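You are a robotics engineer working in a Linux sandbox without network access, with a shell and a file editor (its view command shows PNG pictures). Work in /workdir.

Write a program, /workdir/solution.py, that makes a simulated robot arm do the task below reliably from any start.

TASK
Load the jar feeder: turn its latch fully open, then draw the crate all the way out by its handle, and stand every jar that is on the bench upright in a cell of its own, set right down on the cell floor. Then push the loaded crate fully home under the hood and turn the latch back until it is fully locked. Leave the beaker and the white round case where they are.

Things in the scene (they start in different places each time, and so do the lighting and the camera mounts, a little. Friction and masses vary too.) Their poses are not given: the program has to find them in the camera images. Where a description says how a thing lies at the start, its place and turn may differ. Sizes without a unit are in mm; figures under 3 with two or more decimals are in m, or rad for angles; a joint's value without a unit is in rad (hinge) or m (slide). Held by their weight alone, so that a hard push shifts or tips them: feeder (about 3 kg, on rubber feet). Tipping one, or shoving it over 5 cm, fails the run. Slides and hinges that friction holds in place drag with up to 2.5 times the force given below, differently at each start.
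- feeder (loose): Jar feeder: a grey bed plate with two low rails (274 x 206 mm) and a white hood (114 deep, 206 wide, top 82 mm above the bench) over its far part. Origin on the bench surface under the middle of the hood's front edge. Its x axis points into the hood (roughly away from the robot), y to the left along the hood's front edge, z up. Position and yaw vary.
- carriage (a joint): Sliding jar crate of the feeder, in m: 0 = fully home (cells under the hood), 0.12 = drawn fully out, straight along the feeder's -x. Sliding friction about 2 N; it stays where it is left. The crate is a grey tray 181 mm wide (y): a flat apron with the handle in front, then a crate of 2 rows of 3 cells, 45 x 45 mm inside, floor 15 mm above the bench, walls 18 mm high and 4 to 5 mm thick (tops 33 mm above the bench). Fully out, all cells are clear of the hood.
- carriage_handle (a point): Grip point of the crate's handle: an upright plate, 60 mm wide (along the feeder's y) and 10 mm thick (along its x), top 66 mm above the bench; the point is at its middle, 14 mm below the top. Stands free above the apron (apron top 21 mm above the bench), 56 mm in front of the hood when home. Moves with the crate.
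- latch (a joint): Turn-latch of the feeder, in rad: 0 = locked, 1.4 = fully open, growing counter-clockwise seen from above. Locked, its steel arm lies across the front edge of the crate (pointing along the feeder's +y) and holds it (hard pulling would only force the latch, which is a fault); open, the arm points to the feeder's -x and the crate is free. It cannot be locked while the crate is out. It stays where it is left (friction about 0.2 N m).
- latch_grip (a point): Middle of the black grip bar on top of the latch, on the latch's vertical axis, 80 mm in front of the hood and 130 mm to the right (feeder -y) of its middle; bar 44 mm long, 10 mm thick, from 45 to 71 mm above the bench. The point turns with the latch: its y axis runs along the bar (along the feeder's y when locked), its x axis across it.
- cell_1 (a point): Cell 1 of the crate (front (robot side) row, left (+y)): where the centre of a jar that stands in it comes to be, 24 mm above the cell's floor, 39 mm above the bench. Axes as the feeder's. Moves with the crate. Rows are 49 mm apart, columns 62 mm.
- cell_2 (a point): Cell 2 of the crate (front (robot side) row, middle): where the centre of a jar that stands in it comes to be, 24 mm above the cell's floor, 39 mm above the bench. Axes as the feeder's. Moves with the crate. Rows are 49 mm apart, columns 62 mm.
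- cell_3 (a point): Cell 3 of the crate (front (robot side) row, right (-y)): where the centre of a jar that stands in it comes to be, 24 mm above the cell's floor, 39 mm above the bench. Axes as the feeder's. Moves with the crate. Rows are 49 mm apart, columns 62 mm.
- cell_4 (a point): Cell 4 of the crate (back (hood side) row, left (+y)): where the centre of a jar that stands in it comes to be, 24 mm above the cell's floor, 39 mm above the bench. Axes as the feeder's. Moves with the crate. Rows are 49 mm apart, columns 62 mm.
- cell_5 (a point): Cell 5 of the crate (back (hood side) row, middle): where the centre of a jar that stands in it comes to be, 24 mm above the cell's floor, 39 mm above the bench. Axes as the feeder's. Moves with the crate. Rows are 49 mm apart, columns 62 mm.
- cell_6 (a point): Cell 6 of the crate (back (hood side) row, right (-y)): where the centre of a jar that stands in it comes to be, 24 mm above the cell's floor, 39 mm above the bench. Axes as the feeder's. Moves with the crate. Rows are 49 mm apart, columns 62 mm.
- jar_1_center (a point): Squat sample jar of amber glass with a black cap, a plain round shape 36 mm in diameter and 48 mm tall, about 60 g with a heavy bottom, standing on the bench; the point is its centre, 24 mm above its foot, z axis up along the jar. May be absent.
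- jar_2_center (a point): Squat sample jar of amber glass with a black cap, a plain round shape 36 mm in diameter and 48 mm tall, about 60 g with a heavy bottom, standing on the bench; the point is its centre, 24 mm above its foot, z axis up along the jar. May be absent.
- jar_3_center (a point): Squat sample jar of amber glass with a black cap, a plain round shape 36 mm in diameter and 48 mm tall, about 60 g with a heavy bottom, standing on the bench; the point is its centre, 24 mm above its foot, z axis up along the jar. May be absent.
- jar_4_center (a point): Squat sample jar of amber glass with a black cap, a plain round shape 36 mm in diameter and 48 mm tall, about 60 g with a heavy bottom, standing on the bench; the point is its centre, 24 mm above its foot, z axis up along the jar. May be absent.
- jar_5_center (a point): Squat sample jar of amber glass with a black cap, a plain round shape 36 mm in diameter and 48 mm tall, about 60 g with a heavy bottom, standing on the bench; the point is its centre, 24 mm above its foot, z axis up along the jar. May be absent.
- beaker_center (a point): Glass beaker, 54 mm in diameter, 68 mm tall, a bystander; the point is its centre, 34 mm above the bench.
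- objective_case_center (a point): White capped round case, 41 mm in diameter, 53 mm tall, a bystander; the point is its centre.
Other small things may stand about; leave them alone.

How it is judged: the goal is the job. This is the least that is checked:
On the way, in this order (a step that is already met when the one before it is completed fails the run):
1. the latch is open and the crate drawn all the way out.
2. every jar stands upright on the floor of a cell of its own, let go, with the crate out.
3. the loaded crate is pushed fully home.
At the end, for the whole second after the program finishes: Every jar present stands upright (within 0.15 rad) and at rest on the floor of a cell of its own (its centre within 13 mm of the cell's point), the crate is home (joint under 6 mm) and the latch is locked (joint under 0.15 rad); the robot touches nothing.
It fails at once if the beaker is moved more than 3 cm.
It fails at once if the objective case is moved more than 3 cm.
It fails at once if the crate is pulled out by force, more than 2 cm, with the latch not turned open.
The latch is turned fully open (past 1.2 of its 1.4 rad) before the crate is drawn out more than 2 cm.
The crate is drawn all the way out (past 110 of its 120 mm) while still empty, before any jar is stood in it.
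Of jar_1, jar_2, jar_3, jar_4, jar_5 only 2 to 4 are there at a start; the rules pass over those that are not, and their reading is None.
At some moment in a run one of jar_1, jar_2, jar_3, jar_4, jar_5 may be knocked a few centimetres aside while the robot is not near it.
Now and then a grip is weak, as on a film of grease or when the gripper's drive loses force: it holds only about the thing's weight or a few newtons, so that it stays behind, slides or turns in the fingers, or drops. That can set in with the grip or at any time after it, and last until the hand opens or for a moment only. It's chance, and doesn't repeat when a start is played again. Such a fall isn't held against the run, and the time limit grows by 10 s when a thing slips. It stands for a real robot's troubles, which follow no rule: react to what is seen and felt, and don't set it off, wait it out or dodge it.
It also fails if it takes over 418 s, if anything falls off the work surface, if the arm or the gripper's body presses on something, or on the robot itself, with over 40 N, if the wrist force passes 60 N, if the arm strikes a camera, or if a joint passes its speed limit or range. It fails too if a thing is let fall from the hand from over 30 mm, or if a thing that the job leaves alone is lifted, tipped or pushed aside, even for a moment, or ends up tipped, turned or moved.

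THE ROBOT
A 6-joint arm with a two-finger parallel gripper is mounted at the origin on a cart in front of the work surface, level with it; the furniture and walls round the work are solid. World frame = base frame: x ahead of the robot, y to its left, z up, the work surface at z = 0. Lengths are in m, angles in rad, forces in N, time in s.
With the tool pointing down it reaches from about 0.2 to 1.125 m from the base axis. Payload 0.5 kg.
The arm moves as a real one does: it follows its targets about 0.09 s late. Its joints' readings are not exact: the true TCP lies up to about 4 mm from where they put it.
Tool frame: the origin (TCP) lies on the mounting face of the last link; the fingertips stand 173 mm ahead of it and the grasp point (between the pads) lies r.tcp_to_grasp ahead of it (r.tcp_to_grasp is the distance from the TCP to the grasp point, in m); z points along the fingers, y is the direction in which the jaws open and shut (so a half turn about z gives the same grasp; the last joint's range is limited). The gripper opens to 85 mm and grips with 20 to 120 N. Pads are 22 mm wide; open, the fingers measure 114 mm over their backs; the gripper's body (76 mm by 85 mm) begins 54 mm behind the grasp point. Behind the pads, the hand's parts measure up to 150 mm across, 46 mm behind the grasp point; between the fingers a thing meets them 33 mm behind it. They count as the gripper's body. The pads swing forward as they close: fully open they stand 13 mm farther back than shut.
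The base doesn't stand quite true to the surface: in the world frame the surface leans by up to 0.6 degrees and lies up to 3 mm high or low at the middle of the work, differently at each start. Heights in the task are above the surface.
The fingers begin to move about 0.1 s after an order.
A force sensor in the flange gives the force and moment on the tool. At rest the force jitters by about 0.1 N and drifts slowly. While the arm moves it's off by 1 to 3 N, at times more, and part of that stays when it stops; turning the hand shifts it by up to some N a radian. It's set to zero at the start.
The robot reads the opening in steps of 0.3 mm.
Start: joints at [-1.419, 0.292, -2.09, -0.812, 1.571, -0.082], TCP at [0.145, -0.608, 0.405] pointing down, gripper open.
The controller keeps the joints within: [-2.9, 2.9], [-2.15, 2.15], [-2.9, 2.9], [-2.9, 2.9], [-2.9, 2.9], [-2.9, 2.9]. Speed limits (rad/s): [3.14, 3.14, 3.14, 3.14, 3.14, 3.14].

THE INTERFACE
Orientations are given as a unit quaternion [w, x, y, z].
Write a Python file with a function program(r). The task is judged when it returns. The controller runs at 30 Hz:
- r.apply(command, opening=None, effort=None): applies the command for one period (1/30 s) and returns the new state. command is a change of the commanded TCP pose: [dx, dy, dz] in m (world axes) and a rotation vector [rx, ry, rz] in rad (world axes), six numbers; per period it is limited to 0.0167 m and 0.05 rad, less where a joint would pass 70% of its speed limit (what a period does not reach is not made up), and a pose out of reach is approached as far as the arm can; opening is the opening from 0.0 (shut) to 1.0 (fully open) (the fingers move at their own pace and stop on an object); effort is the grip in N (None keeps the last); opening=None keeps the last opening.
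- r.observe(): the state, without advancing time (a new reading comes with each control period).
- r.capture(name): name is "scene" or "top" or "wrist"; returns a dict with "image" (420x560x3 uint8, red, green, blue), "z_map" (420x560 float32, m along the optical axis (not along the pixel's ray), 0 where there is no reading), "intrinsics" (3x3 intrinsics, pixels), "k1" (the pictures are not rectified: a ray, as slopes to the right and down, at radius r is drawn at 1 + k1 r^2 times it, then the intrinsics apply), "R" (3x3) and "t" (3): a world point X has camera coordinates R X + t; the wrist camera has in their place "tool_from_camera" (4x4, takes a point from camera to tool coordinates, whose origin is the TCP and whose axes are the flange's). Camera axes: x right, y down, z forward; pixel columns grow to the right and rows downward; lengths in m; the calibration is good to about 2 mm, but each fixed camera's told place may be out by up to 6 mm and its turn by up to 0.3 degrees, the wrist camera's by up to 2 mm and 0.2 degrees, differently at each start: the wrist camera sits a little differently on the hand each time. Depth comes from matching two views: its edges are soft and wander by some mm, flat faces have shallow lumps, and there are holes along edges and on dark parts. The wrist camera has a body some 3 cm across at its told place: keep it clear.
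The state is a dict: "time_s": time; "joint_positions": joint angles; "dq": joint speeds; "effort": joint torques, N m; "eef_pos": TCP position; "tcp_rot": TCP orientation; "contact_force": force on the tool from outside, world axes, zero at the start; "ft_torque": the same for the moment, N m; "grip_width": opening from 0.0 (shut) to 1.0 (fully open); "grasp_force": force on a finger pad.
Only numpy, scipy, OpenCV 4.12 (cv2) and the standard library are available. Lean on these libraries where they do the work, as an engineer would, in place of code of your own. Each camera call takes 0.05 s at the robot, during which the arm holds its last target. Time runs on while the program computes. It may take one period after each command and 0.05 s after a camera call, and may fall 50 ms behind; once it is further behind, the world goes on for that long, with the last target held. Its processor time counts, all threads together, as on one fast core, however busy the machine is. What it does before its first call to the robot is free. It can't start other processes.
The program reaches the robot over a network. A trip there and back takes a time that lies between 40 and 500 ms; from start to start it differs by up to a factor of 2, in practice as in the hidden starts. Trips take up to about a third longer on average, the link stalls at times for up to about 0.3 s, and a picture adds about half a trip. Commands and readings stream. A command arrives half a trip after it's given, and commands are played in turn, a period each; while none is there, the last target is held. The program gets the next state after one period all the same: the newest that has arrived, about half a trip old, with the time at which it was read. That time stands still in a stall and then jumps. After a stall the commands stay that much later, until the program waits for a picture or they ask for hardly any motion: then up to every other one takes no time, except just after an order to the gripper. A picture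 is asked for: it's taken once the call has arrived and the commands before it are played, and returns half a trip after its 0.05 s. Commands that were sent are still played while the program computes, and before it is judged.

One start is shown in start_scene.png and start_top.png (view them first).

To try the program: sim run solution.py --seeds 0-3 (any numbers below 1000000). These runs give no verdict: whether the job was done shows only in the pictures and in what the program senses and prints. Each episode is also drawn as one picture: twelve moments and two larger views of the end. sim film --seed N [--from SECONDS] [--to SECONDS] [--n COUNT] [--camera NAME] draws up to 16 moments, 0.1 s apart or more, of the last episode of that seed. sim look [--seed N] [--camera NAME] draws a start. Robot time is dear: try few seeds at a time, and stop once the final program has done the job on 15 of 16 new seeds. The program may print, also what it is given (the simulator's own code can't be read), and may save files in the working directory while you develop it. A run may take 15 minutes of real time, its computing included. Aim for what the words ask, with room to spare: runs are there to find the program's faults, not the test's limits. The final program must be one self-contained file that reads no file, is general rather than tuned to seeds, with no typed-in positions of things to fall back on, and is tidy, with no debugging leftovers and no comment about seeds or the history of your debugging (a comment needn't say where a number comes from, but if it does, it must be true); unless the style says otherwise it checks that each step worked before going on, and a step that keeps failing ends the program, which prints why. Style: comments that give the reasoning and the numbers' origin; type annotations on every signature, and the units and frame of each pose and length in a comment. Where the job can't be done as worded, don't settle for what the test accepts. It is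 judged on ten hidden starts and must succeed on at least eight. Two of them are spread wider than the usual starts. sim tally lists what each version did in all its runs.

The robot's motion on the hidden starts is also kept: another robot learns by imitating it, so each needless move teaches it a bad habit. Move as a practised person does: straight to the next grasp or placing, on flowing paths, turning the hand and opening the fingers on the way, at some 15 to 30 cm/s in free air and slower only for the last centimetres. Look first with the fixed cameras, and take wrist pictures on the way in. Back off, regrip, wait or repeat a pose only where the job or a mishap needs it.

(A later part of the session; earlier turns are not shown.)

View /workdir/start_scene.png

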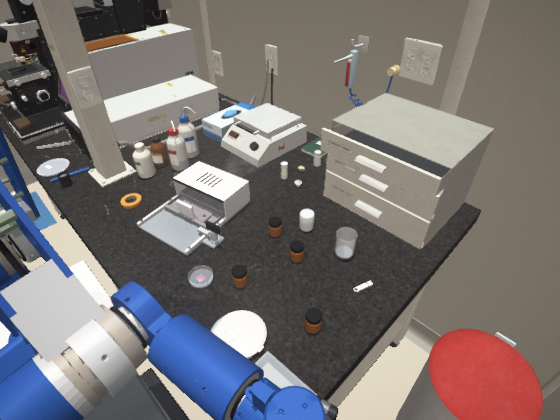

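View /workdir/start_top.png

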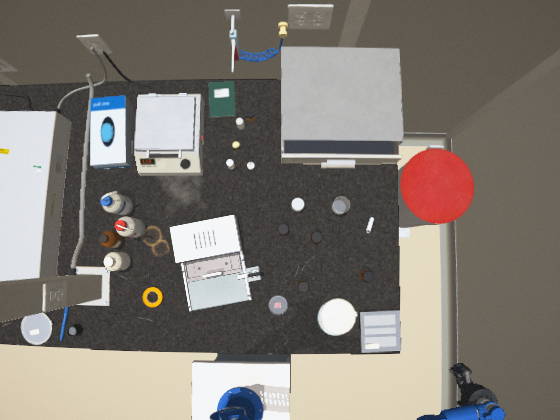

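```bash
cd /workdir; cat > solution.py <<'E'
"""Load the jar feeder: unlatch, draw the crate, stand the jars in it, push it home, lock.

The top camera gives the layout to about a centimetre. Each grasp and each placing is then aimed
from one wrist picture taken on the way in, and that picture also checks the step before it.

Conventions (lengths in m, angles in rad, forces in N, times in s):
  world frame   the robot's base frame, z up
  height        distance above the bench, whose plane is fitted anew in every picture
  flat pose     [x, y, yaw] in the world frame
  hand pose     [x, y, z, yaw, pitch] in the world frame: the point between the shut fingertips,
                the heading of the tool's x axis (the camera's side) and the lean of the hand
                towards that heading, about the jaw axis (0 = fingers straight down)
  feeder frame  as in the task: under the hood's front edge, x into the hood, y to the left
"""
from __future__ import annotations

from collections import deque
from typing import Any, Callable, NamedTuple, Sequence

import cv2
import numpy as np
from scipy.optimize import least_squares
from scipy.spatial.transform import Rotation

Array = np.ndarray
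cv2.setNumThreads(1)  # all threads count against the clock, so more of them gain nothing

# ---- The robot (from its description; m in the tool frame) ----
PERIOD = 1 / 30
TIP = 0.173  # TCP to the shut fingertips
STROKE = 0.085  # gap between the pads, fully open
PAD_HALF_WIDTH = 0.011

# ---- The things (from the task unless marked as measured; m in the feeder frame, or heights) ----
HOOD_X = 0.054  # middle of the hood's top; measured, the top overhangs the origin by 3 mm
LATCH_XY = (-0.080, -0.130)
LATCH_OPEN = 1.4  # rad
HANDLE_X = -0.056  # with the crate home
CRATE_X = 0.054  # middle of the six cells with the crate home; measured, 110 mm behind the handle
TRAVEL = 0.120
PLATE_THICKNESS = 0.010  # of the handle and of the latch's bar
CELL_FLOOR = 0.015
# Cell number -> centre relative to the middle of the crate: rows 49 mm, columns 62 mm apart.
CELLS = {3 * row + col + 1: (0.049 * (row - 0.5), 0.062 * (1 - col))
         for row in range(2) for col in range(3)}
JAR_RADIUS, JAR_LENGTH = 0.018, 0.048
CAP_LENGTH = 0.016  # the black part; estimated from wrist pictures

# ---- How to move ----
HOVER = 0.110  # fingertip height in travel: 28 mm over the hood, the tallest part of the feeder
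CARRY = 0.122  # the same with a jar, whose foot hangs 24 mm lower: 16 mm over the hood
FAST, NEAR, SLOW = 0.28, 0.18, 0.05  # m/s: across free air, up and down, last centimetres
TURN_RATE = 1.2  # rad/s, inside the controller's 1.5 with room for the base joint's share
PLATE_GAP = 0.030  # pads 10 mm clear of a plate, and the knuckles clear of the hood
JAR_GAP = 0.048  # pads 6 mm clear of a jar, and the fingers' backs clear of the next column
LATCH_GRIP = 45.0  # across 22 mm pads this gives 1 N m, twice the latch's worst friction
HANDLE_GRIP = 30.0
JAR_GRIP = 20.0  # the least there is: ample for 60 g, and a jar that hits something can yield
OVERTRAVEL = 0.005  # the arm was measured to give about 3 mm to the crate's drag
MAX_PLACING_PITCH = 0.35  # rad; leaning further, the hand would crowd the hood and the other jars
TRIES = 4


class Failure(Exception):
    """A step cannot be done; the text says why."""


# ================================ Geometry ================================

def spin(yaw: float) -> Array:
    """2x2 rotation by yaw (rad)."""
    return np.array([[np.cos(yaw), -np.sin(yaw)], [np.sin(yaw), np.cos(yaw)]])


def compose(frame: Array, x: float, y: float, yaw: float = 0.0) -> Array:
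    """World flat pose of (x, y, yaw), which is given in the flat pose `frame` (m, rad)."""
    return np.array([*(frame[:2] + spin(frame[2]) @ [x, y]), frame[2] + yaw])


def local(frame: Array, points: Array) -> Array:
    """x and y (m) of world points in the flat pose `frame`."""
    return (points[..., :2] - frame[:2]) @ spin(frame[2])


def apart(a: Array, b: Array) -> Array:
    """Horizontal distance (m) between world points."""
    return np.linalg.norm(a[..., :2] - b[..., :2], axis=-1)


def hand_rotation(pose: Array) -> Rotation:
    """Tool-to-world rotation of a hand pose."""
    return Rotation.from_euler("ZYX", [pose[3], pose[4], np.pi])


def backed_off(pose: Array, distance: float) -> Array:
    """The hand pose `distance` (m) back along the fingers."""
    return pose - np.r_[hand_rotation(pose).apply([0, 0, distance]), 0, 0]


def at_z(pose: Array, z: float) -> Array:
    """The hand pose straight above or below `pose`, at world z (m)."""
    return np.r_[pose[:2], z, pose[3:]]


def clearance(pose: Array, obstacles: Array) -> float:
    """Room (m) between world points and the hand, opened for a jar, on its way in to a pose."""
    x, y, z = ((obstacles - pose[:3]) @ hand_rotation(pose).as_matrix()).T
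    pad = JAR_GAP / 2
    # Boxes round the described hand, each reaching back without end: offset from the box's
    # middle in tool x and y, its half sizes, and how far behind the fingertips it begins (m).
    boxes = [(x, np.abs(y) - pad - 0.007, 0.011, 0.008, 0.0),  # fingers
             (x, y, 0.020, pad + 0.033, 0.040),  # finger links
             (x, y, 0.038, 0.070, 0.070),  # body and knuckles
             (x - 0.072, y + 0.023, 0.020, 0.020, 0.120),  # camera
             (x, y, 0.055, 0.055, TIP)]  # wrist
    room = np.min([np.linalg.norm(np.maximum([np.abs(u) - hu, np.abs(v) - hv, z + back], 0), axis=0)
                   for u, v, hu, hv, back in boxes], axis=0)
    return float(np.partition(np.r_[room, [1.0] * 3], 2)[2])  # two stray points do not count


def roomiest(options: Sequence[tuple[Array, float]], obstacles: Array) -> tuple[Array, float]:
    """Of (hand pose, cost in m of clearance) pairs, the best pose and its clearance (m).

    Room beyond 12 mm, about the top camera's error, is not worth any extra motion."""
    nearby = obstacles[apart(obstacles, np.mean([pose for pose, _ in options], axis=0)) < 0.3]
    best, best_room, best_value = options[0][0], 0.0, -np.inf
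    for pose, cost in sorted(options, key=lambda option: option[1]):
        if 0.012 - cost <= best_value:
            break
        room = clearance(pose, nearby)
        if min(room, 0.012) - cost > best_value:
            best, best_room, best_value = pose, room, min(room, 0.012) - cost
    return best, best_room


# ================================ Seeing ================================

class Part(NamedTuple):
    """A level top face, to be found by its outline."""
    name: str
    level: float  # height of the face (m)
    half: tuple[float, float]  # half extents along its own x and y (m)
    outside: Callable[[Array, Array], Array]  # signed distance of (x, y) from the outline (m)


def plate(name: str, level: float, half_x: float, half_y: float) -> Part:
    """A rectangular top face (m)."""
    return Part(name, level, (half_x, half_y),
                lambda x, y: np.maximum(np.abs(x) - half_x, np.abs(y) - half_y))


def outside_walls(x: Array, y: Array) -> Array:
    """Signed distance (m, crate's frame) from the 4 mm walls round the 45 mm cells."""
    return np.min([np.abs(np.maximum(np.abs(x - cx), np.abs(y - cy)) - 0.0245) - 0.002
                   for cx, cy in CELLS.values()], axis=0)


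HOOD = plate("hood", 0.082, 0.057, 0.103)
BAR = plate("latch", 0.071, 0.005, 0.022)
HANDLE = plate("handle", 0.066, 0.005, 0.030)
WALLS = Part("crate", 0.033, (0.051, 0.089), outside_walls)
CAP = Part("jar", JAR_LENGTH, (JAR_RADIUS, JAR_RADIUS), lambda x, y: np.hypot(x, y) - JAR_RADIUS)


class Jar(NamedTuple):
    """A jar's pose, in the world frame unless said otherwise."""
    centre: Array  # m
    axis: Array  # unit vector from foot to cap

    def tilt(self) -> float:
        """Angle (rad) from upright."""
        return float(np.arccos(np.clip(self.axis[2], -1, 1)))

    def outside(self, points: Array) -> Array:
        """Signed distance (m) of points from the jar's surface."""
        offset = points - self.centre
        along = offset @ self.axis
        excess = np.array([np.linalg.norm(offset - along[:, None] * self.axis, axis=1) - JAR_RADIUS,
                           np.abs(along) - JAR_LENGTH / 2])
        return np.linalg.norm(np.maximum(excess, 0), axis=0) + np.minimum(excess.max(0), 0)


UP = np.array([0.0, 0.0, 1.0])
_rays: dict[bytes, Array] = {}


def camera_points(shot: dict[str, Any]) -> Array:
    """Camera-frame point (m) of every pixel; NaN where there is no depth."""
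    depth, key = shot["z_map"], shot["intrinsics"].tobytes()
    if key not in _rays:
        rows, cols = np.indices(depth.shape, dtype=np.float32)
        slopes = cv2.undistortPoints(np.dstack([cols, rows]).reshape(-1, 1, 2),
                                     shot["intrinsics"], np.array([shot["k1"], 0, 0, 0]))
        _rays[key] = np.dstack([slopes.reshape(*depth.shape, 2), np.ones_like(depth)])
    return _rays[key] * np.where(depth > 0, depth, np.nan)[..., None]


def grid(half: Sequence[float], step: float) -> Array:
    """x and y (m) of a grid centred on zero, as an array of shape (2, nx, ny)."""
    nx, ny = (round(h / step) for h in half)
    return np.mgrid[-nx:nx + 1, -ny:ny + 1] * step


def peak(values: Sequence[float], i: int) -> float:
    """Fractional index of the top of the parabola through values[i] and its neighbours."""
    if not 0 < i < len(values) - 1:
        return float(i)
    bend = values[i - 1] - 2 * values[i] + values[i + 1]
    return i + (0.5 * (values[i - 1] - values[i + 1]) / bend if bend < 0 else 0.0)


class View:
    """One picture, with the world point and the height of every pixel."""

    def __init__(self, shot: dict[str, Any], rotation: Array, origin: Array, noise: float) -> None:
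        """rotation, origin (m): camera to world. noise: how far a height may be off (m)."""
        self.shot, self.rotation, self.origin, self.noise = shot, rotation, origin, noise
        self.step = noise / 3  # grid for outlines (m), a little under a pixel on the bench
        self.points = camera_points(shot) @ np.float32(rotation.T) + np.float32(origin)
        self.brightness = cv2.cvtColor(shot["image"], cv2.COLOR_RGB2GRAY)
        self.plane = self._fit_bench()
        slope_x, slope_y, offset = np.float32(self.plane)
        self.height = self.points @ np.float32([-slope_x, -slope_y, 1]) - offset
        self.hand = np.zeros(self.height.shape, bool)  # pixels that show the robot's own hand

    def _fit_bench(self) -> Array:
        """[a, b, c] of the bench z = a x + b y + c (world, m): the dark plane near z = 0."""
        points = self.points[::5, ::5][self.brightness[::5, ::5] < 110].astype(float)
        points = points[np.abs(points[:, 2]) < 0.02]
        if len(points) < 100:
            raise Failure("the bench is not in the picture")
        design = np.c_[points[:, :2], np.ones(len(points))]
        plane = np.array([0, 0, np.median(points[:, 2])])
        for band in (3.0, 1.5, 1.0, 0.7):
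            near = np.abs(design @ plane - points[:, 2]) < band * self.noise
            plane = np.linalg.lstsq(design[near], points[near, 2], rcond=None)[0]
        return plane

    def bench(self, where: Array) -> Array:
        """World z (m) of the bench under world points."""
        return where[..., :2] @ self.plane[:2] + self.plane[2]

    def overhead(self, picture: Array, frame: Array, half: Sequence[float], level: float) -> Array:
        """`picture` redrawn on a level grid round a flat pose (half extents and height in m)."""
        xy = np.dstack(grid(half, self.step)) @ spin(frame[2]).T + frame[:2]
        seen = (np.dstack([xy, self.bench(xy) + level]) - self.origin) @ self.rotation
        slope = seen[..., :2] / seen[..., 2:]
        slope *= 1 + self.shot["k1"] * (slope[..., :1] ** 2 + slope[..., 1:] ** 2)
        lens = self.shot["intrinsics"]
        return cv2.remap(picture, np.float32(slope * np.diag(lens)[:2] + lens[:2, 2]), None,
                         cv2.INTER_LINEAR)

    def evidence(self, level: float) -> Array:
        """Per pixel, +1 if its ray ends at this height (m), -1 if lower, 0 if hidden or unread."""
        over = (self.height - np.float32(level)) / np.float32(self.noise)
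        return np.where(over < 2, np.clip(3 * (over + 1), -1, 1), np.float32(0))

    def template(self, part: Part) -> Array:
        """The evidence a part should give within 6 mm of its outline, +1 inside and -1 outside."""
        distance = part.outside(*grid(np.add(part.half, 0.006), self.step))
        return np.float32(np.clip(-distance / 0.0015, -1, 1) * (np.abs(distance) < 0.006))

    def match(self, part: Part, guess: Array, reach: float, turns: Sequence[float] = (0.0,)) -> Array:
        """Flat pose of a part within `reach` (m) of a flat pose, turned within `turns` (rad)."""
        evidence, template = self.evidence(part.level), self.template(part)
        half = (np.array(template.shape) // 2) * self.step + reach
        scores, poses = [], []
        for turn in turns:
            frame = compose(guess, 0, 0, turn)
            score = cv2.matchTemplate(self.overhead(evidence, frame, half, part.level), template,
                                      cv2.TM_CCORR)
            i, j = np.unravel_index(score.argmax(), score.shape)
            shift = np.array([peak(score[:, j], i), peak(score[i], j)]) - np.array(score.shape) // 2
            scores.append(score[i, j])
            poses.append(compose(frame, *(shift * self.step)))
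        best = peak(scores, int(np.argmax(scores)))
        pose = np.array([np.interp(best, range(len(poses)), c) for c in np.transpose(poses)])
        seen = self.overhead(evidence, pose, half - reach, part.level)
        for side in (template > 0.9, template < -0.9):  # both face and surround must agree
            votes = (seen * template)[side]
            DEBUG and print("   ", part.name, round(float(votes.mean()), 2), round(float(np.abs(votes).mean()), 2))
            if votes.mean() < 0.08 or votes.sum() < 0.4 * np.abs(votes).sum():
                raise Failure(f"the {part.name} is not where it should be")
        return pose

    def hood(self) -> Array:
        """Flat pose of the hood's top: the bright face at its height that is nearest in size."""
        mask = (np.abs(self.height - HOOD.level) < 1.5 * self.noise) & (self.brightness > 120)
        _, labels, stats, _ = cv2.connectedComponentsWithStats(
            cv2.morphologyEx(np.uint8(mask), cv2.MORPH_OPEN, np.ones((2, 2))))
        faces = []
        for label in 1 + np.flatnonzero(stats[1:, cv2.CC_STAT_AREA] > 500):
            centre, (a, b), angle = cv2.minAreaRect(self.points[(labels == label) & mask][:, :2])
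            # Along the short side, and of its two senses the one that points away from the robot.
            yaw = (np.radians(angle) + (0 if a > b else np.pi / 2)) % np.pi - np.pi / 2
            faces.append((np.abs(np.sort([a, b]) - np.multiply(HOOD.half, 2)).sum(), *centre, yaw))
        if not faces or min(faces)[0] > 0.05:
            raise Failure("the feeder's hood is not to be seen")
        return self.match(HOOD, np.array(min(faces)[1:]), 0.008, np.linspace(-0.04, 0.04, 5))

    def standing_jars(self, middle: Array, half: Sequence[float]) -> list[Jar]:
        """Jars upright on the bench in a box (world, m): dark discs at a jar's height."""
        frame, template = np.r_[middle[:2], 0.0], self.template(CAP)
        seen = self.overhead(self.evidence(CAP.level), frame, half, CAP.level)
        inner, outer = np.maximum(template, 0), np.minimum(template, 0)
        face, surround = (cv2.filter2D(seen, -1, k / np.abs(k).sum()) for k in (inner, outer))
        shade = cv2.filter2D(self.overhead(self.brightness, frame, half, CAP.level), cv2.CV_32F,
                             inner / inner.sum())
        score = face + surround
        found = ((score == cv2.dilate(score, np.ones(template.shape))) & (shade < 130)
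                 & (face > 0.4) & (surround > 0.4))
        DEBUG and print("    caps", face[found].round(2), surround[found].round(2), shade[found].round())
        spots = np.dstack(grid(half, self.step))[found] + middle[:2]
        return [Jar(np.r_[xy, self.bench(xy) + JAR_LENGTH / 2], UP) for xy in spots]

    def smooth(self) -> Array:
        """Pixels away from depth edges, where the camera makes up points in mid-air."""
        jump = cv2.morphologyEx(np.nan_to_num(self.height), cv2.MORPH_GRADIENT, np.ones((3, 3)))
        return (jump < 3.5 * self.noise) & np.isfinite(self.height)

    def obstacles(self) -> Array:
        """World points (m) of what stands up from the bench, one for each 4 mm cube."""
        points = self.points[self.smooth() & ~self.hand & (self.height > 2.5 * self.noise)][::2]
        cubes = np.int64(points // 0.004) @ [1 << 40, 1 << 20, 1]
        return points[np.unique(cubes, return_index=True)[1]]

    def amber(self) -> Array:
        """Pixels with the colour of the jars' glass, off the bench (stains have it too)."""
        hsv = cv2.cvtColor(self.shot["image"], cv2.COLOR_RGB2HSV)
        return ((cv2.inRange(hsv, (4, 140, 35), (17, 255, 230)) > 0) & ~self.hand
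                & (self.height > self.noise))

    def amber_spots(self) -> list[Array]:
        """World centres (m) of the amber patches that are low and small enough to be on a jar."""
        amber = self.amber()
        _, labels, stats, _ = cv2.connectedComponentsWithStats(
            cv2.morphologyEx(np.uint8(amber), cv2.MORPH_CLOSE, np.ones((3, 3))))
        spots = []
        for label in 1 + np.flatnonzero(stats[1:, cv2.CC_STAT_AREA] >= 20):
            points = self.points[(labels == label) & amber]
            spot = np.median(points, axis=0)
            size = np.percentile(np.linalg.norm(points - spot, axis=1), 90)
            if 0.008 < size < 0.030 and spot[2] < HOOD.level + JAR_LENGTH:
                spots.append(spot.astype(float))
        return spots

    def fallen_jar(self, spot: Array) -> Jar | None:
        """The jar, however it lies, whose glass is seen at a world point (m)."""
        near = (np.linalg.norm(self.points - np.float32(spot), axis=-1) < 0.045) & ~self.hand
        glass = thin(self.points[near & self.amber()], 150)
        cap = thin(self.points[near & self.smooth() & (self.brightness < 75) & ~self.amber()
                               & (self.height > 0.008)], 100)
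        ray = (spot - self.origin) / np.linalg.norm(spot - self.origin)
        axes = [UP] + [np.array([np.cos(a), np.sin(a), 0.0]) for a in np.arange(6) * np.pi / 3]
        jar, _ = min((fit_jar(Jar(spot + 0.012 * ray + 0.008 * axis, axis), glass, cap)
                      for axis in axes), key=lambda fit: fit[1])
        return jar if np.median(np.abs(jar.outside(glass))) < 0.0015 else None


def thin(points: Array, count: int) -> Array:
    """About `count` of the points, evenly picked."""
    return points[::max(1, len(points) // count)].astype(float)


def fit_jar(guess: Jar, points: Array, cap: Array | None = None) -> tuple[Jar, float]:
    """Fit a jar to surface points (m, any one frame); returns it with the misfit.

    If points of the cap are given apart, `points` are of the glass, which tells the ends apart."""
    sideways = np.linalg.svd(guess.axis[None])[2][1:]
    seam = JAR_LENGTH / 2 - CAP_LENGTH

    def posed(change: Array) -> Jar:
        """The guess, shifted by change[:3] (m) and leaned by moving its cap by change[3:] (m)."""
        axis = guess.axis + change[3:] @ sideways / (JAR_LENGTH / 2)
        return Jar(guess.centre + change[:3], axis / np.linalg.norm(axis))

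    def misfit(change: Array) -> Array:
        """How far (m) each point is from the part of the surface it belongs on."""
        jar = posed(change)
        if cap is None:
            return jar.outside(points)
        return np.r_[jar.outside(points), np.maximum((points - jar.centre) @ jar.axis - seam, 0),
                     np.hypot(jar.outside(cap), np.minimum((cap - jar.centre) @ jar.axis - seam, 0))]

    change = np.zeros(5)
    for loss, scale in (("soft_l1", 0.002), ("cauchy", 0.001)):  # draw it in, then drop the strays
        fit = least_squares(misfit, change, loss=loss, f_scale=scale, x_scale=0.005, max_nfev=12,
                            ftol=1e-3, gtol=None)
        change = fit.x
    return posed(change), float(fit.cost)


# ================================ Moving ================================

Leg = tuple[Array, float]  # a hand pose to go to, and the speed on the way there (m/s)


class Arm:
    """Smooth motion, the gripper and the cameras.

    Readings are up to half a second old by the time a reaction to them takes effect, so motions
    are aimed by sight and the forces only confirm them."""

    def __init__(self, robot: Any) -> None:
        self.robot = robot
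        self.state = robot.observe()
        self.pose = self.measured()  # the hand pose last commanded
        self.camera_shift: Array | None = None  # true less told camera place (m, tool frame)

    def measured(self) -> Array:
        """The hand pose in the newest reading."""
        rotation = Rotation.from_quat(self.state["tcp_rot"], scalar_first=True)
        return np.r_[self.state["eef_pos"] + rotation.apply([0, 0, TIP]), rotation.as_euler("ZYX")[:2]]

    def gap(self) -> float:
        """Distance between the pads (m) in the newest reading."""
        return self.state["grip_width"] * STROKE

    def step(self, pose: Array, gap: float | None = None, grip: float | None = None) -> None:
        """Command a hand pose for one period, and optionally a gap (m) and a grip (N)."""
        shift = backed_off(pose, TIP)[:3] - backed_off(self.pose, TIP)[:3]
        turn = (hand_rotation(pose) * hand_rotation(self.pose).inv()).as_rotvec()
        self.state = self.robot.apply(np.r_[shift, turn], None if gap is None else gap / STROKE, grip)
        self.pose = pose

    def wait(self, seconds: float, until: Callable[[], bool] = lambda: False) -> bool:
        """Keep still for some time, or until a condition holds; says whether it does."""
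        for _ in range(round(seconds / PERIOD)):
            if until():
                return True
            self.step(self.pose)
        return until()

    def move(self, legs: Sequence[Leg], blend: float, stop: Callable[[], bool] = lambda: False,
             gap: float | None = None) -> bool:
        """Run through the legs in one sweep; says whether it got to the end without `stop`.

        The polyline is averaged over `blend` seconds, which rounds its corners and eases the
        start and the end. The fingers go to `gap` (m) as the last leg begins."""
        line, last_leg = [self.pose], 0
        for goal, speed in legs:
            change, last_leg = goal - line[-1], len(line)
            seconds = max(np.linalg.norm(change[:3]) / speed, np.linalg.norm(change[3:]) / TURN_RATE)
            line.extend(np.linspace(line[-1], goal, max(1, int(np.ceil(seconds / PERIOD))) + 1)[1:])
        weights = np.hanning(round(blend / PERIOD) + 2)[1:-1]
        recent = deque([self.pose] * len(weights), len(weights))
        for i, target in enumerate(line[1:] + [line[-1]] * (len(weights) - 1), 1):
            if stop():
                self._brake(weights, recent)
                return False
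            recent.append(target)
            self.step(np.average(recent, 0, weights), gap if i == last_leg + len(weights) // 2 else None)
        return True

    def _brake(self, weights: Array, recent: deque[Array]) -> None:
        """Run the present speed down to nothing at about 1.5 m/s^2."""
        recent.append(recent[-1])
        change = np.average(recent, 0, weights) - self.pose
        for share in np.linspace(1, 0, round(np.linalg.norm(change[:3]) / 1.5 / PERIOD ** 2) + 2)[1:-1]:
            self.step(self.pose + share * change)

    def travel(self, goal: Array, gap: float | None = None,
               stop: Callable[[], bool] = lambda: False) -> bool:
        """Rise clear and sweep over to a hand pose, turning and setting the gap (m) on the way."""
        rise = [(at_z(self.pose, goal[2]), NEAR)] if goal[2] > self.pose[2] + 0.003 else []
        return self.move(rise + [(goal, FAST)], 0.6, stop, gap)

    def reach(self, goal: Array, slow_over: float, stop: Callable[[], bool] = lambda: False) -> bool:
        """Go in to a hand pose along the fingers, slowly over the last stretch (m)."""
        change = goal - self.pose
        height = -change[2] / np.cos(goal[4])
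        # A small correction is made while sinking, a large one before the fingers are among things.
        small = np.linalg.norm(change[:2]) < 0.03 and np.linalg.norm(change[3:]) < 0.2
        legs = [(backed_off(goal, max(height - 0.02 * small, slow_over)), NEAR),
                (backed_off(goal, slow_over), NEAR), (goal, SLOW)]
        return self.move(legs, 0.4, stop)

    def arrive(self) -> None:
        """Wait until the readings show the arm at rest at the end of its commands."""
        def at_rest() -> bool:
            """Still, and no further from the command than a contact can hold it."""
            error = self.measured() - self.pose
            return bool(np.abs(self.state["dq"]).max() < 0.02 and np.linalg.norm(error[:3]) < 0.008
                        and np.abs(error[3:]).max() < 0.05)
        self.wait(1.5, at_rest)

    def close(self, grip: float, width: float) -> bool:
        """Grip (N); says whether the pads stopped on something `width` (m) thick."""
        self.step(self.pose, 0.0, grip)
        self.wait(1.5, lambda: self.state["grasp_force"] > grip / 2 or self.gap() < width - 0.006)
        return self.holds(width)

    def holds(self, width: float) -> bool:
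        """Whether the pads are `width` (m) apart; squeezed, they read about 1 mm less."""
        return abs(self.gap() + 0.001 - width) < 0.004

    def release(self, gap: float) -> None:
        """Open to a gap (m). The pads are off after 0.2 s, and the next move starts gently."""
        self.step(self.pose, min(max(gap, self.gap() + 0.010), STROKE))
        self.wait(0.17)

    def look_fixed(self, name: str) -> View:
        """A picture from a fixed camera, whose heights were seen to scatter by up to 8 mm."""
        shot = self.robot.capture(name)
        return View(shot, shot["R"].T, -shot["R"].T @ shot["t"], 0.008)

    def look(self) -> View:
        """A wrist picture, whose heights were seen to scatter by up to 3 mm."""
        self.wait(0.1)  # the arm follows 0.09 s late
        shot = self.robot.capture("wrist")
        self.state = self.robot.observe()
        DEBUG and print("  look t=%.1f" % self.state["time_s"], ((self.measured() - self.pose) * 1000).round(1))
        # The arm rests a little off its command. Take up half of that: the rest may be settling.
        self.pose = self.pose + np.clip(self.measured() - self.pose, -0.004, 0.004) / 2
        mount = shot["tool_from_camera"]
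        in_tool = camera_points(shot) @ np.float32(mount[:3, :3].T) + np.float32(mount[:3, 3])
        if self.camera_shift is None:
            self.camera_shift = self._sight_pads(in_tool)
        rotation = Rotation.from_quat(self.state["tcp_rot"], scalar_first=True)
        view = View(shot, rotation.as_matrix() @ mount[:3, :3],
                    self.state["eef_pos"] + rotation.apply(mount[:3, 3] + self.camera_shift), 0.003)
        view.hand = ((in_tool[..., 2] < TIP + 0.005) & (np.abs(in_tool[..., 0]) < 0.06)
                     & (np.abs(in_tool[..., 1]) < 0.09))
        return view

    def _sight_pads(self, in_tool: Array) -> Array:
        """The camera's mounting error (m, tool frame), from where it sees the empty pads."""
        pads = in_tool[(in_tool[..., 2] > TIP - 0.025) & (in_tool[..., 2] < TIP - 0.007)]
        x, y, half_gap = pads[:, 0], pads[:, 1], self.gap() / 2
        inner_face = y[(np.abs(x) < 0.007) & (np.abs(y - half_gap) < 0.005)]
        edges = x[(np.abs(x - PAD_HALF_WIDTH) < 0.004) & (np.abs(np.abs(y) - half_gap - 0.004) < 0.002)]
        if min(len(inner_face), len(edges)) < 30:
            return np.zeros(3)  # the told place is still good to 2 mm
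        return np.array([PAD_HALF_WIDTH - np.median(edges), half_gap - np.median(inner_face), 0.0])


# ================================ The job ================================

class Job:
    """What is known of the bench, and the steps of the task."""

    def __init__(self, robot: Any) -> None:
        self.arm = Arm(robot)
        top = self.arm.look_fixed("top")
        self.feeder = compose(top.hood(), -HOOD_X, 0)  # flat pose of the feeder frame
        # World box (m): the part of the bench that lies in front of the cart, within easy reach.
        self.waiting = [jar.centre for jar in top.standing_jars(np.array([0.55, 0.0]), (0.36, 0.56))]
        if not 0 < len(self.waiting) <= len(CELLS):
            raise Failure(f"{len(self.waiting)} jars seen on the bench")
        self.jar_count = len(self.waiting)
        self.clutter = top.obstacles()  # world points (m) for the hand to keep clear of
        self.cleared: list[Array] = []  # world points (m) where jars stood: known free spots
        self.filled: set[int] = set()  # cells with a jar
        self.slide = 0.0  # how far the crate is out (m)
        self.view = top  # the newest picture
        print(f"{self.jar_count} jars to load")

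    def run(self) -> None:
        """Do the task."""
        self.hover_latch(0.0, reach=0.02)
        self.unlatch()
        self.draw_crate()
        self.load()
        self.push_crate()
        self.lock()

    # ---- The feeder ----

    def hover(self, where: Array, yaw: float, gap: float, height: float = HOVER) -> None:
        """Go to a height (m) over a world point with a heading (rad) and a gap (m), and look."""
        self.arm.travel(np.r_[where[:2], self.view.bench(where) + height, yaw, 0.0], gap)
        self.view = self.arm.look()

    def sight_feeder(self, reach: float = 0.012) -> None:
        """Correct the feeder's place, by up to `reach` (m), from the hood in the newest picture."""
        self.feeder = compose(self.view.match(HOOD, compose(self.feeder, HOOD_X, 0), reach), -HOOD_X, 0)

    def sight_bar(self) -> Array:
        """Flat pose of the latch's bar."""
        return self.view.match(BAR, compose(self.feeder, *LATCH_XY), 0.008, np.arange(-0.2, 1.61, 0.06))

    def latch_angle(self) -> float:
        """The latch's angle (rad) in the newest picture."""
        DEBUG and print("  latch", self.sight_bar()[2] - self.feeder[2], local(self.feeder, self.sight_bar()))
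        return self.sight_bar()[2] - self.feeder[2]

    def sight_handle(self) -> Array:
        """Flat pose of the crate's handle, wherever it is on its way; notes how far out that is."""
        handle = self.view.match(HANDLE, compose(self.feeder, HANDLE_X - TRAVEL / 2, 0), 0.072)
        self.slide = HANDLE_X - local(self.feeder, handle)[0]
        DEBUG and print("  slide", self.slide, local(self.feeder, handle)[1], self.feeder)
        return handle

    def hover_latch(self, angle: float, reach: float = 0.012) -> None:
        """Look from over the latch, with the jaws across a bar that stands at `angle` (rad)."""
        self.hover(compose(self.feeder, *LATCH_XY), self.feeder[2] + angle - np.pi / 2, PLATE_GAP)
        before = self.feeder
        self.sight_feeder(reach)
        if reach > 0.012:
            # The first wrist picture shows the top camera's error, which all its findings share.
            error = np.r_[(self.feeder - before)[:2], 0.0]
            self.waiting = [centre + error for centre in self.waiting]
            self.clutter = self.clutter + error

    def hover_handle(self, x: float, y: float) -> None:
        """Look from near the handle, offset by (x, y) (m, feeder frame), jaws across the plate."""
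        self.hover(compose(self.feeder, HANDLE_X - self.slide + x, y), self.feeder[2] - np.pi / 2,
                   PLATE_GAP)

    def turn_latch(self, angle: float) -> None:
        """From over the latch: grip the bar, turn it to `angle` (rad) and let go."""
        bar = self.sight_bar()
        # 21 of the bar's 26 mm between the pads.
        grasp = np.r_[bar[:2], self.view.bench(bar) + BAR.level - 0.021, bar[2] - np.pi / 2, 0.0]
        self.arm.reach(grasp, 0.008)
        if self.arm.close(LATCH_GRIP, PLATE_THICKNESS):
            self.arm.move([(np.r_[grasp[:3], self.feeder[2] + angle - np.pi / 2, 0.0], SLOW)], 0.4)
            self.arm.wait(0.1)
        self.arm.release(PLATE_GAP)

    def slide_crate(self, slide: float) -> bool:
        """From over the handle: move the crate to the end stop at `slide` (m) and let go.

        Says whether the hand got there with the handle still between the pads."""
        handle = self.sight_handle()
        self.arm.reach(np.r_[handle[:2], self.view.bench(handle) + HANDLE.level - 0.022,
                             handle[2] - np.pi / 2, 0.0], 0.008)
        done = False
        if self.arm.close(HANDLE_GRIP, PLATE_THICKNESS):
            start, way = self.arm.pose, self.slide - slide  # along the feeder's x
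            direction = np.r_[spin(handle[2])[:, 0], 0, 0, 0]
            direction[2] = self.view.plane[:2] @ direction[:2]  # follow the bench's lean
            end = start + direction * (way + np.sign(way) * OVERTRAVEL)
            slow_from = end - direction * np.sign(way) * min(0.015, abs(way))
            force = self.arm.state["contact_force"]
            # 25 N is five times the worst drag, and about what would shift the 3 kg feeder.
            self.arm.move([(slow_from, 0.15), (end, 0.04)], 0.4,
                          lambda: np.linalg.norm((self.arm.state["contact_force"] - force)[:2]) > 25)
            self.arm.arrive()
            self.slide -= local(handle, self.arm.measured())[0]
            DEBUG and print("  slid to", self.slide, self.arm.state["contact_force"], self.arm.gap())
            done = self.arm.holds(PLATE_THICKNESS) and abs(self.slide - slide) < 0.005
        self.arm.release(PLATE_GAP)
        return done

    def unlatch(self) -> None:
        """Open the latch, from over it; ends over the handle, where the latch is seen again."""
        for _ in range(TRIES):
            self.turn_latch(LATCH_OPEN)
            self.hover_handle(0.0, -0.02)  # short of the handle, to keep the latch in the picture
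            self.sight_feeder()
            angle = self.latch_angle()
            if angle > LATCH_OPEN - 0.1:
                return
            print(f"the latch stopped at {angle:.2f} rad")
            self.hover_latch(angle)
        raise Failure("the latch will not open")

    def draw_crate(self) -> None:
        """Draw the crate all the way out, from over its handle."""
        for _ in range(TRIES):
            if self.slide_crate(TRAVEL):
                return
            print("the crate did not come all the way out")
            self.hover_handle(0.0, 0.0)
        raise Failure("the crate will not come out")

    def push_crate(self) -> None:
        """Push the crate home, from over its handle; ends over the latch, where that is seen."""
        for _ in range(TRIES):
            self.slide_crate(0.0)
            self.hover_latch(LATCH_OPEN)
            self.sight_handle()
            if self.slide < 0.004:
                return
            print(f"the crate stopped {self.slide * 1000:.0f} mm from home")
            self.hover_handle(0.0, 0.0)
        raise Failure("the crate will not go home")

    def lock(self) -> None:
        """Lock the latch, from over it; ends above it, clear of everything."""
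        for _ in range(TRIES):
            self.turn_latch(0.0)
            self.hover_latch(0.0)
            angle = self.latch_angle()
            if angle < 0.08:
                return
            print(f"the latch stopped at {angle:.2f} rad")
        raise Failure("the latch will not lock")

    # ---- The crate's cells ----

    def cell(self, number: int) -> Array:
        """Flat pose of a cell."""
        x, y = CELLS[number]
        return compose(self.feeder, CRATE_X - self.slide + x, y)

    def sight_crate(self) -> None:
        """Correct the cells' places, and which of them hold a jar, from the newest picture."""
        crate = self.view.match(WALLS, compose(self.feeder, CRATE_X - self.slide, 0), 0.012,
                                (-0.02, 0.0, 0.02))
        DEBUG and print("  crate", local(self.feeder, crate), crate[2] - self.feeder[2])
        self.feeder = compose(crate, self.slide - CRATE_X, 0)
        # A jar set right down has its cap at this height, and covers the middle of its cell.
        level = CELL_FLOOR + JAR_LENGTH
        evidence = self.view.evidence(level)
        for number in CELLS:
            seen = self.view.overhead(evidence, self.cell(number), (0.008, 0.008), level)
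            if seen.mean() > 0.4 and seen.mean() > 0.85 * np.abs(seen).mean():
                self.filled.add(number)
                DEBUG and print("   cell", number, "offset", (local(self.cell(number), self.view.match(CAP._replace(level=level), self.cell(number), 0.008)) * 1000).round(1)) if seen.mean() > .9 else 0
            elif seen.mean() < -0.15:
                self.filled.discard(number)

    def next_cell(self) -> int:
        """The cell to fill next.

        The corners leave the fingers most room. Of them the ones nearest the latch's side are
        used, farthest first, so that no jar is carried over one that is already in."""
        free = [n for n in (4, 1, 6, 3) if n not in self.filled]
        free = free[-max(1, self.jar_count - len(self.filled)):] + [n for n in CELLS if n not in self.filled]
        beside = {1: (2,), 2: (1, 3), 3: (2,), 4: (5,), 5: (4, 6), 6: (5,)}
        return min(free, key=lambda n: len(self.filled.intersection(beside[n])))

    def crate_is_loaded(self) -> bool:
        """Look from over the handle whether every jar is in, with nothing standing proud."""
        self.hover_handle(0.02, 0.02)  # towards the cells, so that the hand hides none of them
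        self.sight_crate()
        view = self.view
        proud = view.points[view.smooth() & ~view.hand & (view.height > CELL_FLOOR + JAR_LENGTH + 0.005)]
        in_crate = np.abs(local(compose(self.feeder, CRATE_X - self.slide, 0), proud)) < WALLS.half
        return len(self.filled) >= self.jar_count and in_crate.all(axis=1).sum() < 100

    # ---- The jars ----

    def load(self) -> None:
        """Stand every jar in a cell; ends over the handle."""
        for _ in range(self.jar_count + 3 * TRIES):
            if not self.waiting:
                if self.crate_is_loaded():
                    return
                print("not every jar is in its cell")
                self.search()
            if self.waiting and not self.load_one():
                self.search()
        raise Failure("the jars could not all be stood in the crate")

    def load_one(self) -> bool:
        """Fetch a waiting jar and set it down; says whether it is still known where all jars are."""
        # The nearest jar first, but one that is hemmed in only when its neighbours are gone.
        plans = [self.plan_grasp(Jar(centre, UP), self.feeder[2], self.clutter) for centre in self.waiting]
        first = int(np.argmin([apart(pose, self.arm.pose) + (room < 0.006) for pose, room in plans]))
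        expected, yaw = self.waiting.pop(first), plans[first][0][3]
        self.hover(expected, yaw, JAR_GAP, max(HOVER, expected[2] + 0.06))
        jar = self.sight_jar(expected)
        if jar is None:
            print("a jar is not where it was")
            return False
        grasp, room = self.plan_grasp(jar, yaw, np.r_[self.clutter, self.view.obstacles()])
        DEBUG and print("  jar", jar, "moved", ((jar.centre - expected) * 1000).round(1), "grasp", grasp.round(3), room)
        if room < 0.001:
            print("no room for the fingers round a jar")
            self.waiting.append(jar.centre)
            return True
        self.arm.reach(grasp, 0.010)
        if not self.arm.close(JAR_GRIP, 2 * JAR_RADIUS):
            print("the grasp missed a jar")
            self.arm.release(JAR_GAP)
            self.waiting.append(jar.centre)
            return True
        if jar.tilt() < 0.1 and jar.centre[2] - self.view.bench(jar.centre) < JAR_LENGTH / 2 + 0.003:
            self.cleared.append(jar.centre)
        self.clutter = self.clutter[(apart(self.clutter, expected) > 0.028) | (self.clutter[:, 2] > 0.06)]
        to_tool = hand_rotation(grasp).inv()
        return self.deliver(Jar(to_tool.apply(jar.centre - grasp[:3]), to_tool.apply(jar.axis)))

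    def sight_jar(self, expected: Array) -> Jar | None:
        """The jar nearest a world point (m) in the newest picture, but none that is another's."""
        def unclaimed(point: Array) -> bool:
            """Near enough for a knock of a few cm, and not at a jar that is accounted for."""
            return bool(apart(point, expected) < 0.09) and not self.accounted_for(point)

        standing = [jar for jar in self.view.standing_jars(expected, (0.11, 0.11)) if unclaimed(jar.centre)]
        if standing:
            return min(standing, key=lambda jar: apart(jar.centre, expected))
        spots = list(filter(unclaimed, self.view.amber_spots()))
        return self.view.fallen_jar(min(spots, key=lambda s: apart(s, expected))) if spots else None

    def accounted_for(self, point: Array) -> bool:
        """Whether a world point (m) lies on a waiting jar or on one in its cell."""
        known = self.waiting + [self.cell(number) for number in self.filled]
        return any(apart(point, centre) < 0.026 for centre in known)

    def plan_grasp(self, jar: Jar, yaw: float, obstacles: Array) -> tuple[Array, float]:
        """Hand pose that takes a jar with little turning from `yaw` (rad), and its clearance (m).

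        The fingertips go to the jar's middle: in a cell they then stay 6 mm over the walls."""
        obstacles = obstacles[jar.outside(obstacles) > 0.009]
        if jar.tilt() < 0.15:
            choices = [(heading, 0.0, 0.0) for heading in self.headings(jar.centre, yaw, 0.15)]
        else:
            # The jaws must be square to the jar's lean. Half the lean is met by pitching the hand
            # now and half on setting it down; failing that, it is taken from straight above.
            towards = np.arctan2(jar.axis[1], jar.axis[0])
            choices = [(heading, lean * share, lean) for share in (0.5, 0.0)
                       for heading in self.headings(jar.centre, towards, np.pi)
                       for lean in [jar.tilt() * np.sign(np.cos(heading - towards))]]
        options = [(backed_off(np.r_[jar.centre, heading, pitch], -0.007 * abs(np.sin(lean - pitch))),
                    0.002 * abs(heading - yaw) + 0.005 * abs(lean - pitch))
                   for heading, pitch, lean in choices]
        return roomiest(options, obstacles)

    @staticmethod
    def headings(where: Array, yaw: float, step: float) -> Array:
        """Headings (rad) at whole steps from `yaw` that the last joint allows over a world point."""
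        headings = yaw + step * np.arange(-round(2 * np.pi / step), round(2 * np.pi / step) + 1)
        return headings[np.abs(headings - np.arctan2(where[1], where[0]) + 0.0) < 2.0]

    def deliver(self, held: Jar) -> bool:
        """Carry a jar to a cell, or to the bench if it sits too askew in the hand for that.

        `held` is its pose in tool axes, from the fingertips. Says whether it was set down."""
        def dropped() -> bool:
            """The fingers have closed on nothing."""
            return self.arm.gap() < 2 * JAR_RADIUS - 0.008

        for _ in range(TRIES):
            number = self.next_cell() if abs(upright_pitch(held)) < MAX_PLACING_PITCH else None
            goal = self.placing(held, number)
            if not self.arm.travel(at_z(goal, self.view.bench(goal) + CARRY), stop=dropped):
                break
            self.view = self.arm.look()
            if dropped():
                break
            held = self.sight_held(held)
            if number is not None:
                self.sight_crate()
                if number in self.filled or abs(upright_pitch(held)) > MAX_PLACING_PITCH:
                    continue
            goal = self.placing(held, number)
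            if self.set_down(goal):
                self.arm.release(JAR_GAP)
                if number is None:
                    self.waiting.append(goal[:3] + hand_rotation(goal).apply(held.centre))
                else:
                    self.filled.add(number)
                return True
            if dropped():
                break
            print("a jar did not go right down")
        else:
            raise Failure("a jar cannot be set down")
        print("a jar slipped from the fingers")
        return False

    def sight_held(self, held: Jar) -> Jar:
        """Where the jar sits in the hand now (tool axes, from the fingertips), given where it sat."""
        pose = self.arm.measured()
        near = self.view.points[::2, ::2][self.view.height[::2, ::2] > HOOD.level - 0.012]
        points = (near - pose[:3]) @ hand_rotation(pose).as_matrix()
        # Between the pads, from just ahead of the palm to the foot of a jar that has slid far.
        points = points[(np.abs(points - [0, 0, 0.002]) < [0.036, 0.014, 0.044]).all(axis=1)]
        if len(points) < 50:
            raise Failure("the thing in the hand is not to be seen")
        jar, cost = fit_jar(held, thin(points, 400))
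        DEBUG and print("  held", (jar.centre * 1000).round(1), jar.axis.round(3), np.median(np.abs(jar.outside(points))))
        return jar

    def placing(self, held: Jar, number: int | None) -> Array:
        """Hand pose that rests the held jar in a cell or, with no number, on a free spot."""
        pitch, rest = upright_pitch(held), JAR_LENGTH / 2
        if abs(pitch) > 1.0:  # the hand cannot lean so far: lay the jar down for a better grasp
            pitch, rest = pitch - np.sign(pitch) * np.pi / 2, JAR_RADIUS

        def pose_for(where: Array, floor: float, yaw: float) -> Array:
            """The hand pose for a world point and a floor height (m), and a heading (rad)."""
            pose = np.r_[where[:2], self.view.bench(where) + floor + rest, yaw, pitch]
            return pose - np.r_[hand_rotation(pose).apply(held.centre), 0, 0]

        if number is not None:
            return pose_for(self.cell(number), CELL_FLOOR, self.feeder[2])  # jaws along the row
        here = self.arm.pose
        spots = [spot for spot in self.cleared if all(apart(spot, w) > 0.06 for w in self.waiting)]
        if not spots:
            raise Failure("no free spot to set a jar down on")
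        options = [(pose_for(spot, 0.0, yaw), 0.02 * apart(spot, here) + 0.002 * abs(yaw - here[3]))
                   for spot in spots for yaw in self.headings(spot, here[3], 0.4)]
        pose, room = roomiest(options, self.clutter)
        if room < 0.003:
            raise Failure("no room to set a jar down on the bench")
        return pose

    def set_down(self, goal: Array) -> bool:
        """Lower the held jar to a hand pose; says whether it is felt to rest there."""
        arm, free = self.arm, self.arm.state["contact_force"][2]

        def pressed(force: float) -> bool:
            """Whether something bears the hand up with more than this force (N)."""
            return arm.state["contact_force"][2] - free > force

        # Slowly from just above the cell's 18 mm walls, to 1 mm past the floor: the arm gives
        # about 10 N a mm. The force thresholds lie over the sensor's 3 N error in motion.
        above = at_z(goal, max(arm.pose[2] - 0.02, goal[2] + 0.03))
        if arm.move([(above, NEAR), (at_z(goal, goal[2] + 0.022), NEAR),
                     (at_z(goal, goal[2] - 0.001), SLOW)], 0.4, lambda: pressed(8)):
            arm.arrive()
            arm.move([(at_z(goal, goal[2] - 0.005), 0.004)], 0.1, lambda: pressed(3))
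        DEBUG and print("  set down", ((arm.measured() - goal) * 1000).round(1), (arm.pose[2] - goal[2]) * 1000, arm.state["contact_force"][2] - free, arm.state["grasp_force"])
        return arm.holds(2 * JAR_RADIUS) and arm.measured()[2] < goal[2] + 0.004

    def search(self) -> None:
        """Find the jars that are neither in a cell nor known to be waiting."""
        self.hover(self.arm.pose, self.arm.pose[3], JAR_GAP, max(CARRY, self.arm.pose[2]))
        if apart(self.arm.pose, compose(self.feeder, CRATE_X - self.slide, 0)) < 0.11:
            self.sight_crate()  # it may have dropped right into a cell
        last_seen = self.arm.pose
        for camera in ("wrist", "scene", "top"):
            if len(self.filled) + len(self.waiting) >= self.jar_count:
                return
            view = self.view if camera == "wrist" else self.arm.look_fixed(camera)
            points = [jar.centre for jar in view.standing_jars(last_seen, (0.3, 0.3))] + view.amber_spots()
            tall = self.clutter[self.clutter[:, 2] > HOVER]
            for point in sorted(points, key=lambda p: apart(p, last_seen)):
                # A bottle has the same colour, so a find must have free air above it.
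                if (len(self.filled) + len(self.waiting) < self.jar_count and not self.accounted_for(point)
                        and apart(point, last_seen) < 0.4 and (apart(tall, point) > 0.05).all()):
                    self.waiting.append(point)


def upright_pitch(held: Jar) -> float:
    """The hand's pitch (rad) at which a jar, given in tool axes, stands upright."""
    return float(np.arctan2(-held.axis[0], -held.axis[2]))


DEBUG = True


def program(r: Any) -> None:
    """Entry point; r is the robot."""
    try:
        Job(r).run()
        print("done: the jars are loaded, the crate is home and the latch is locked")
    except Failure as why:
        print(f"stopped: {why}")
E
cat > dev/off.py <<'E'
import sys,time; sys.path.insert(0,'.')
from u import load
from solution import *
import solution
for s in range(16):
    d=load(s); c=d['top']; t=time.process_time(); v=View(c,c['R'].T,-c['R'].T@c['t'],.008); F=compose(v.hood(),-HOOD_X,0)
    J=v.standing_jars(np.array([.55,0]),(.36,.56)); ob=v.obstacles(); t=time.process_time()-t
    c=d['scene']; w=View(c,c['R'].T,-c['R'].T@c['t'],.008)
    print(s,F.round(3),[tuple(j.centre[:2].round(2).tolist()) for j in J],len(ob),'%.2f'%t); print('      amber',[tuple(a.round(2).tolist()) for a in w.amber_spots()],[tuple(a.round(2).tolist()) for a in v.amber_spots()])
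E
python3 dev/off.py
```

```text
Traceback (most recent call last):
  File "/workdir/dev/off.py", line 6, in <module>
    d=load(s); c=d['top']; t=time.process_time(); v=View(c,c['R'].T,-c['R'].T@c['t'],.008); F=compose(v.hood(),-HOOD_X,0)
                                                                                                      ~~~~~~^^
  File "/workdir/solution.py", line 293, in hood
    centre, (a, b), angle = cv2.minAreaRect(self.points[(labels == label) & mask][:, :2])
                            ~~~~~~~~~~~~~~~^^^^^^^^^^^^^^^^^^^^^^^^^^^^^^^^^^^^^^^^^^^^^^
cv2.error: OpenCV(4.12.0) /io/opencv/modules/imgproc/src/convhull.cpp:143: error: (-215:Assertion failed) total >= 0 && (depth == CV_32F || depth == CV_32S) in function 'convexHull'
```

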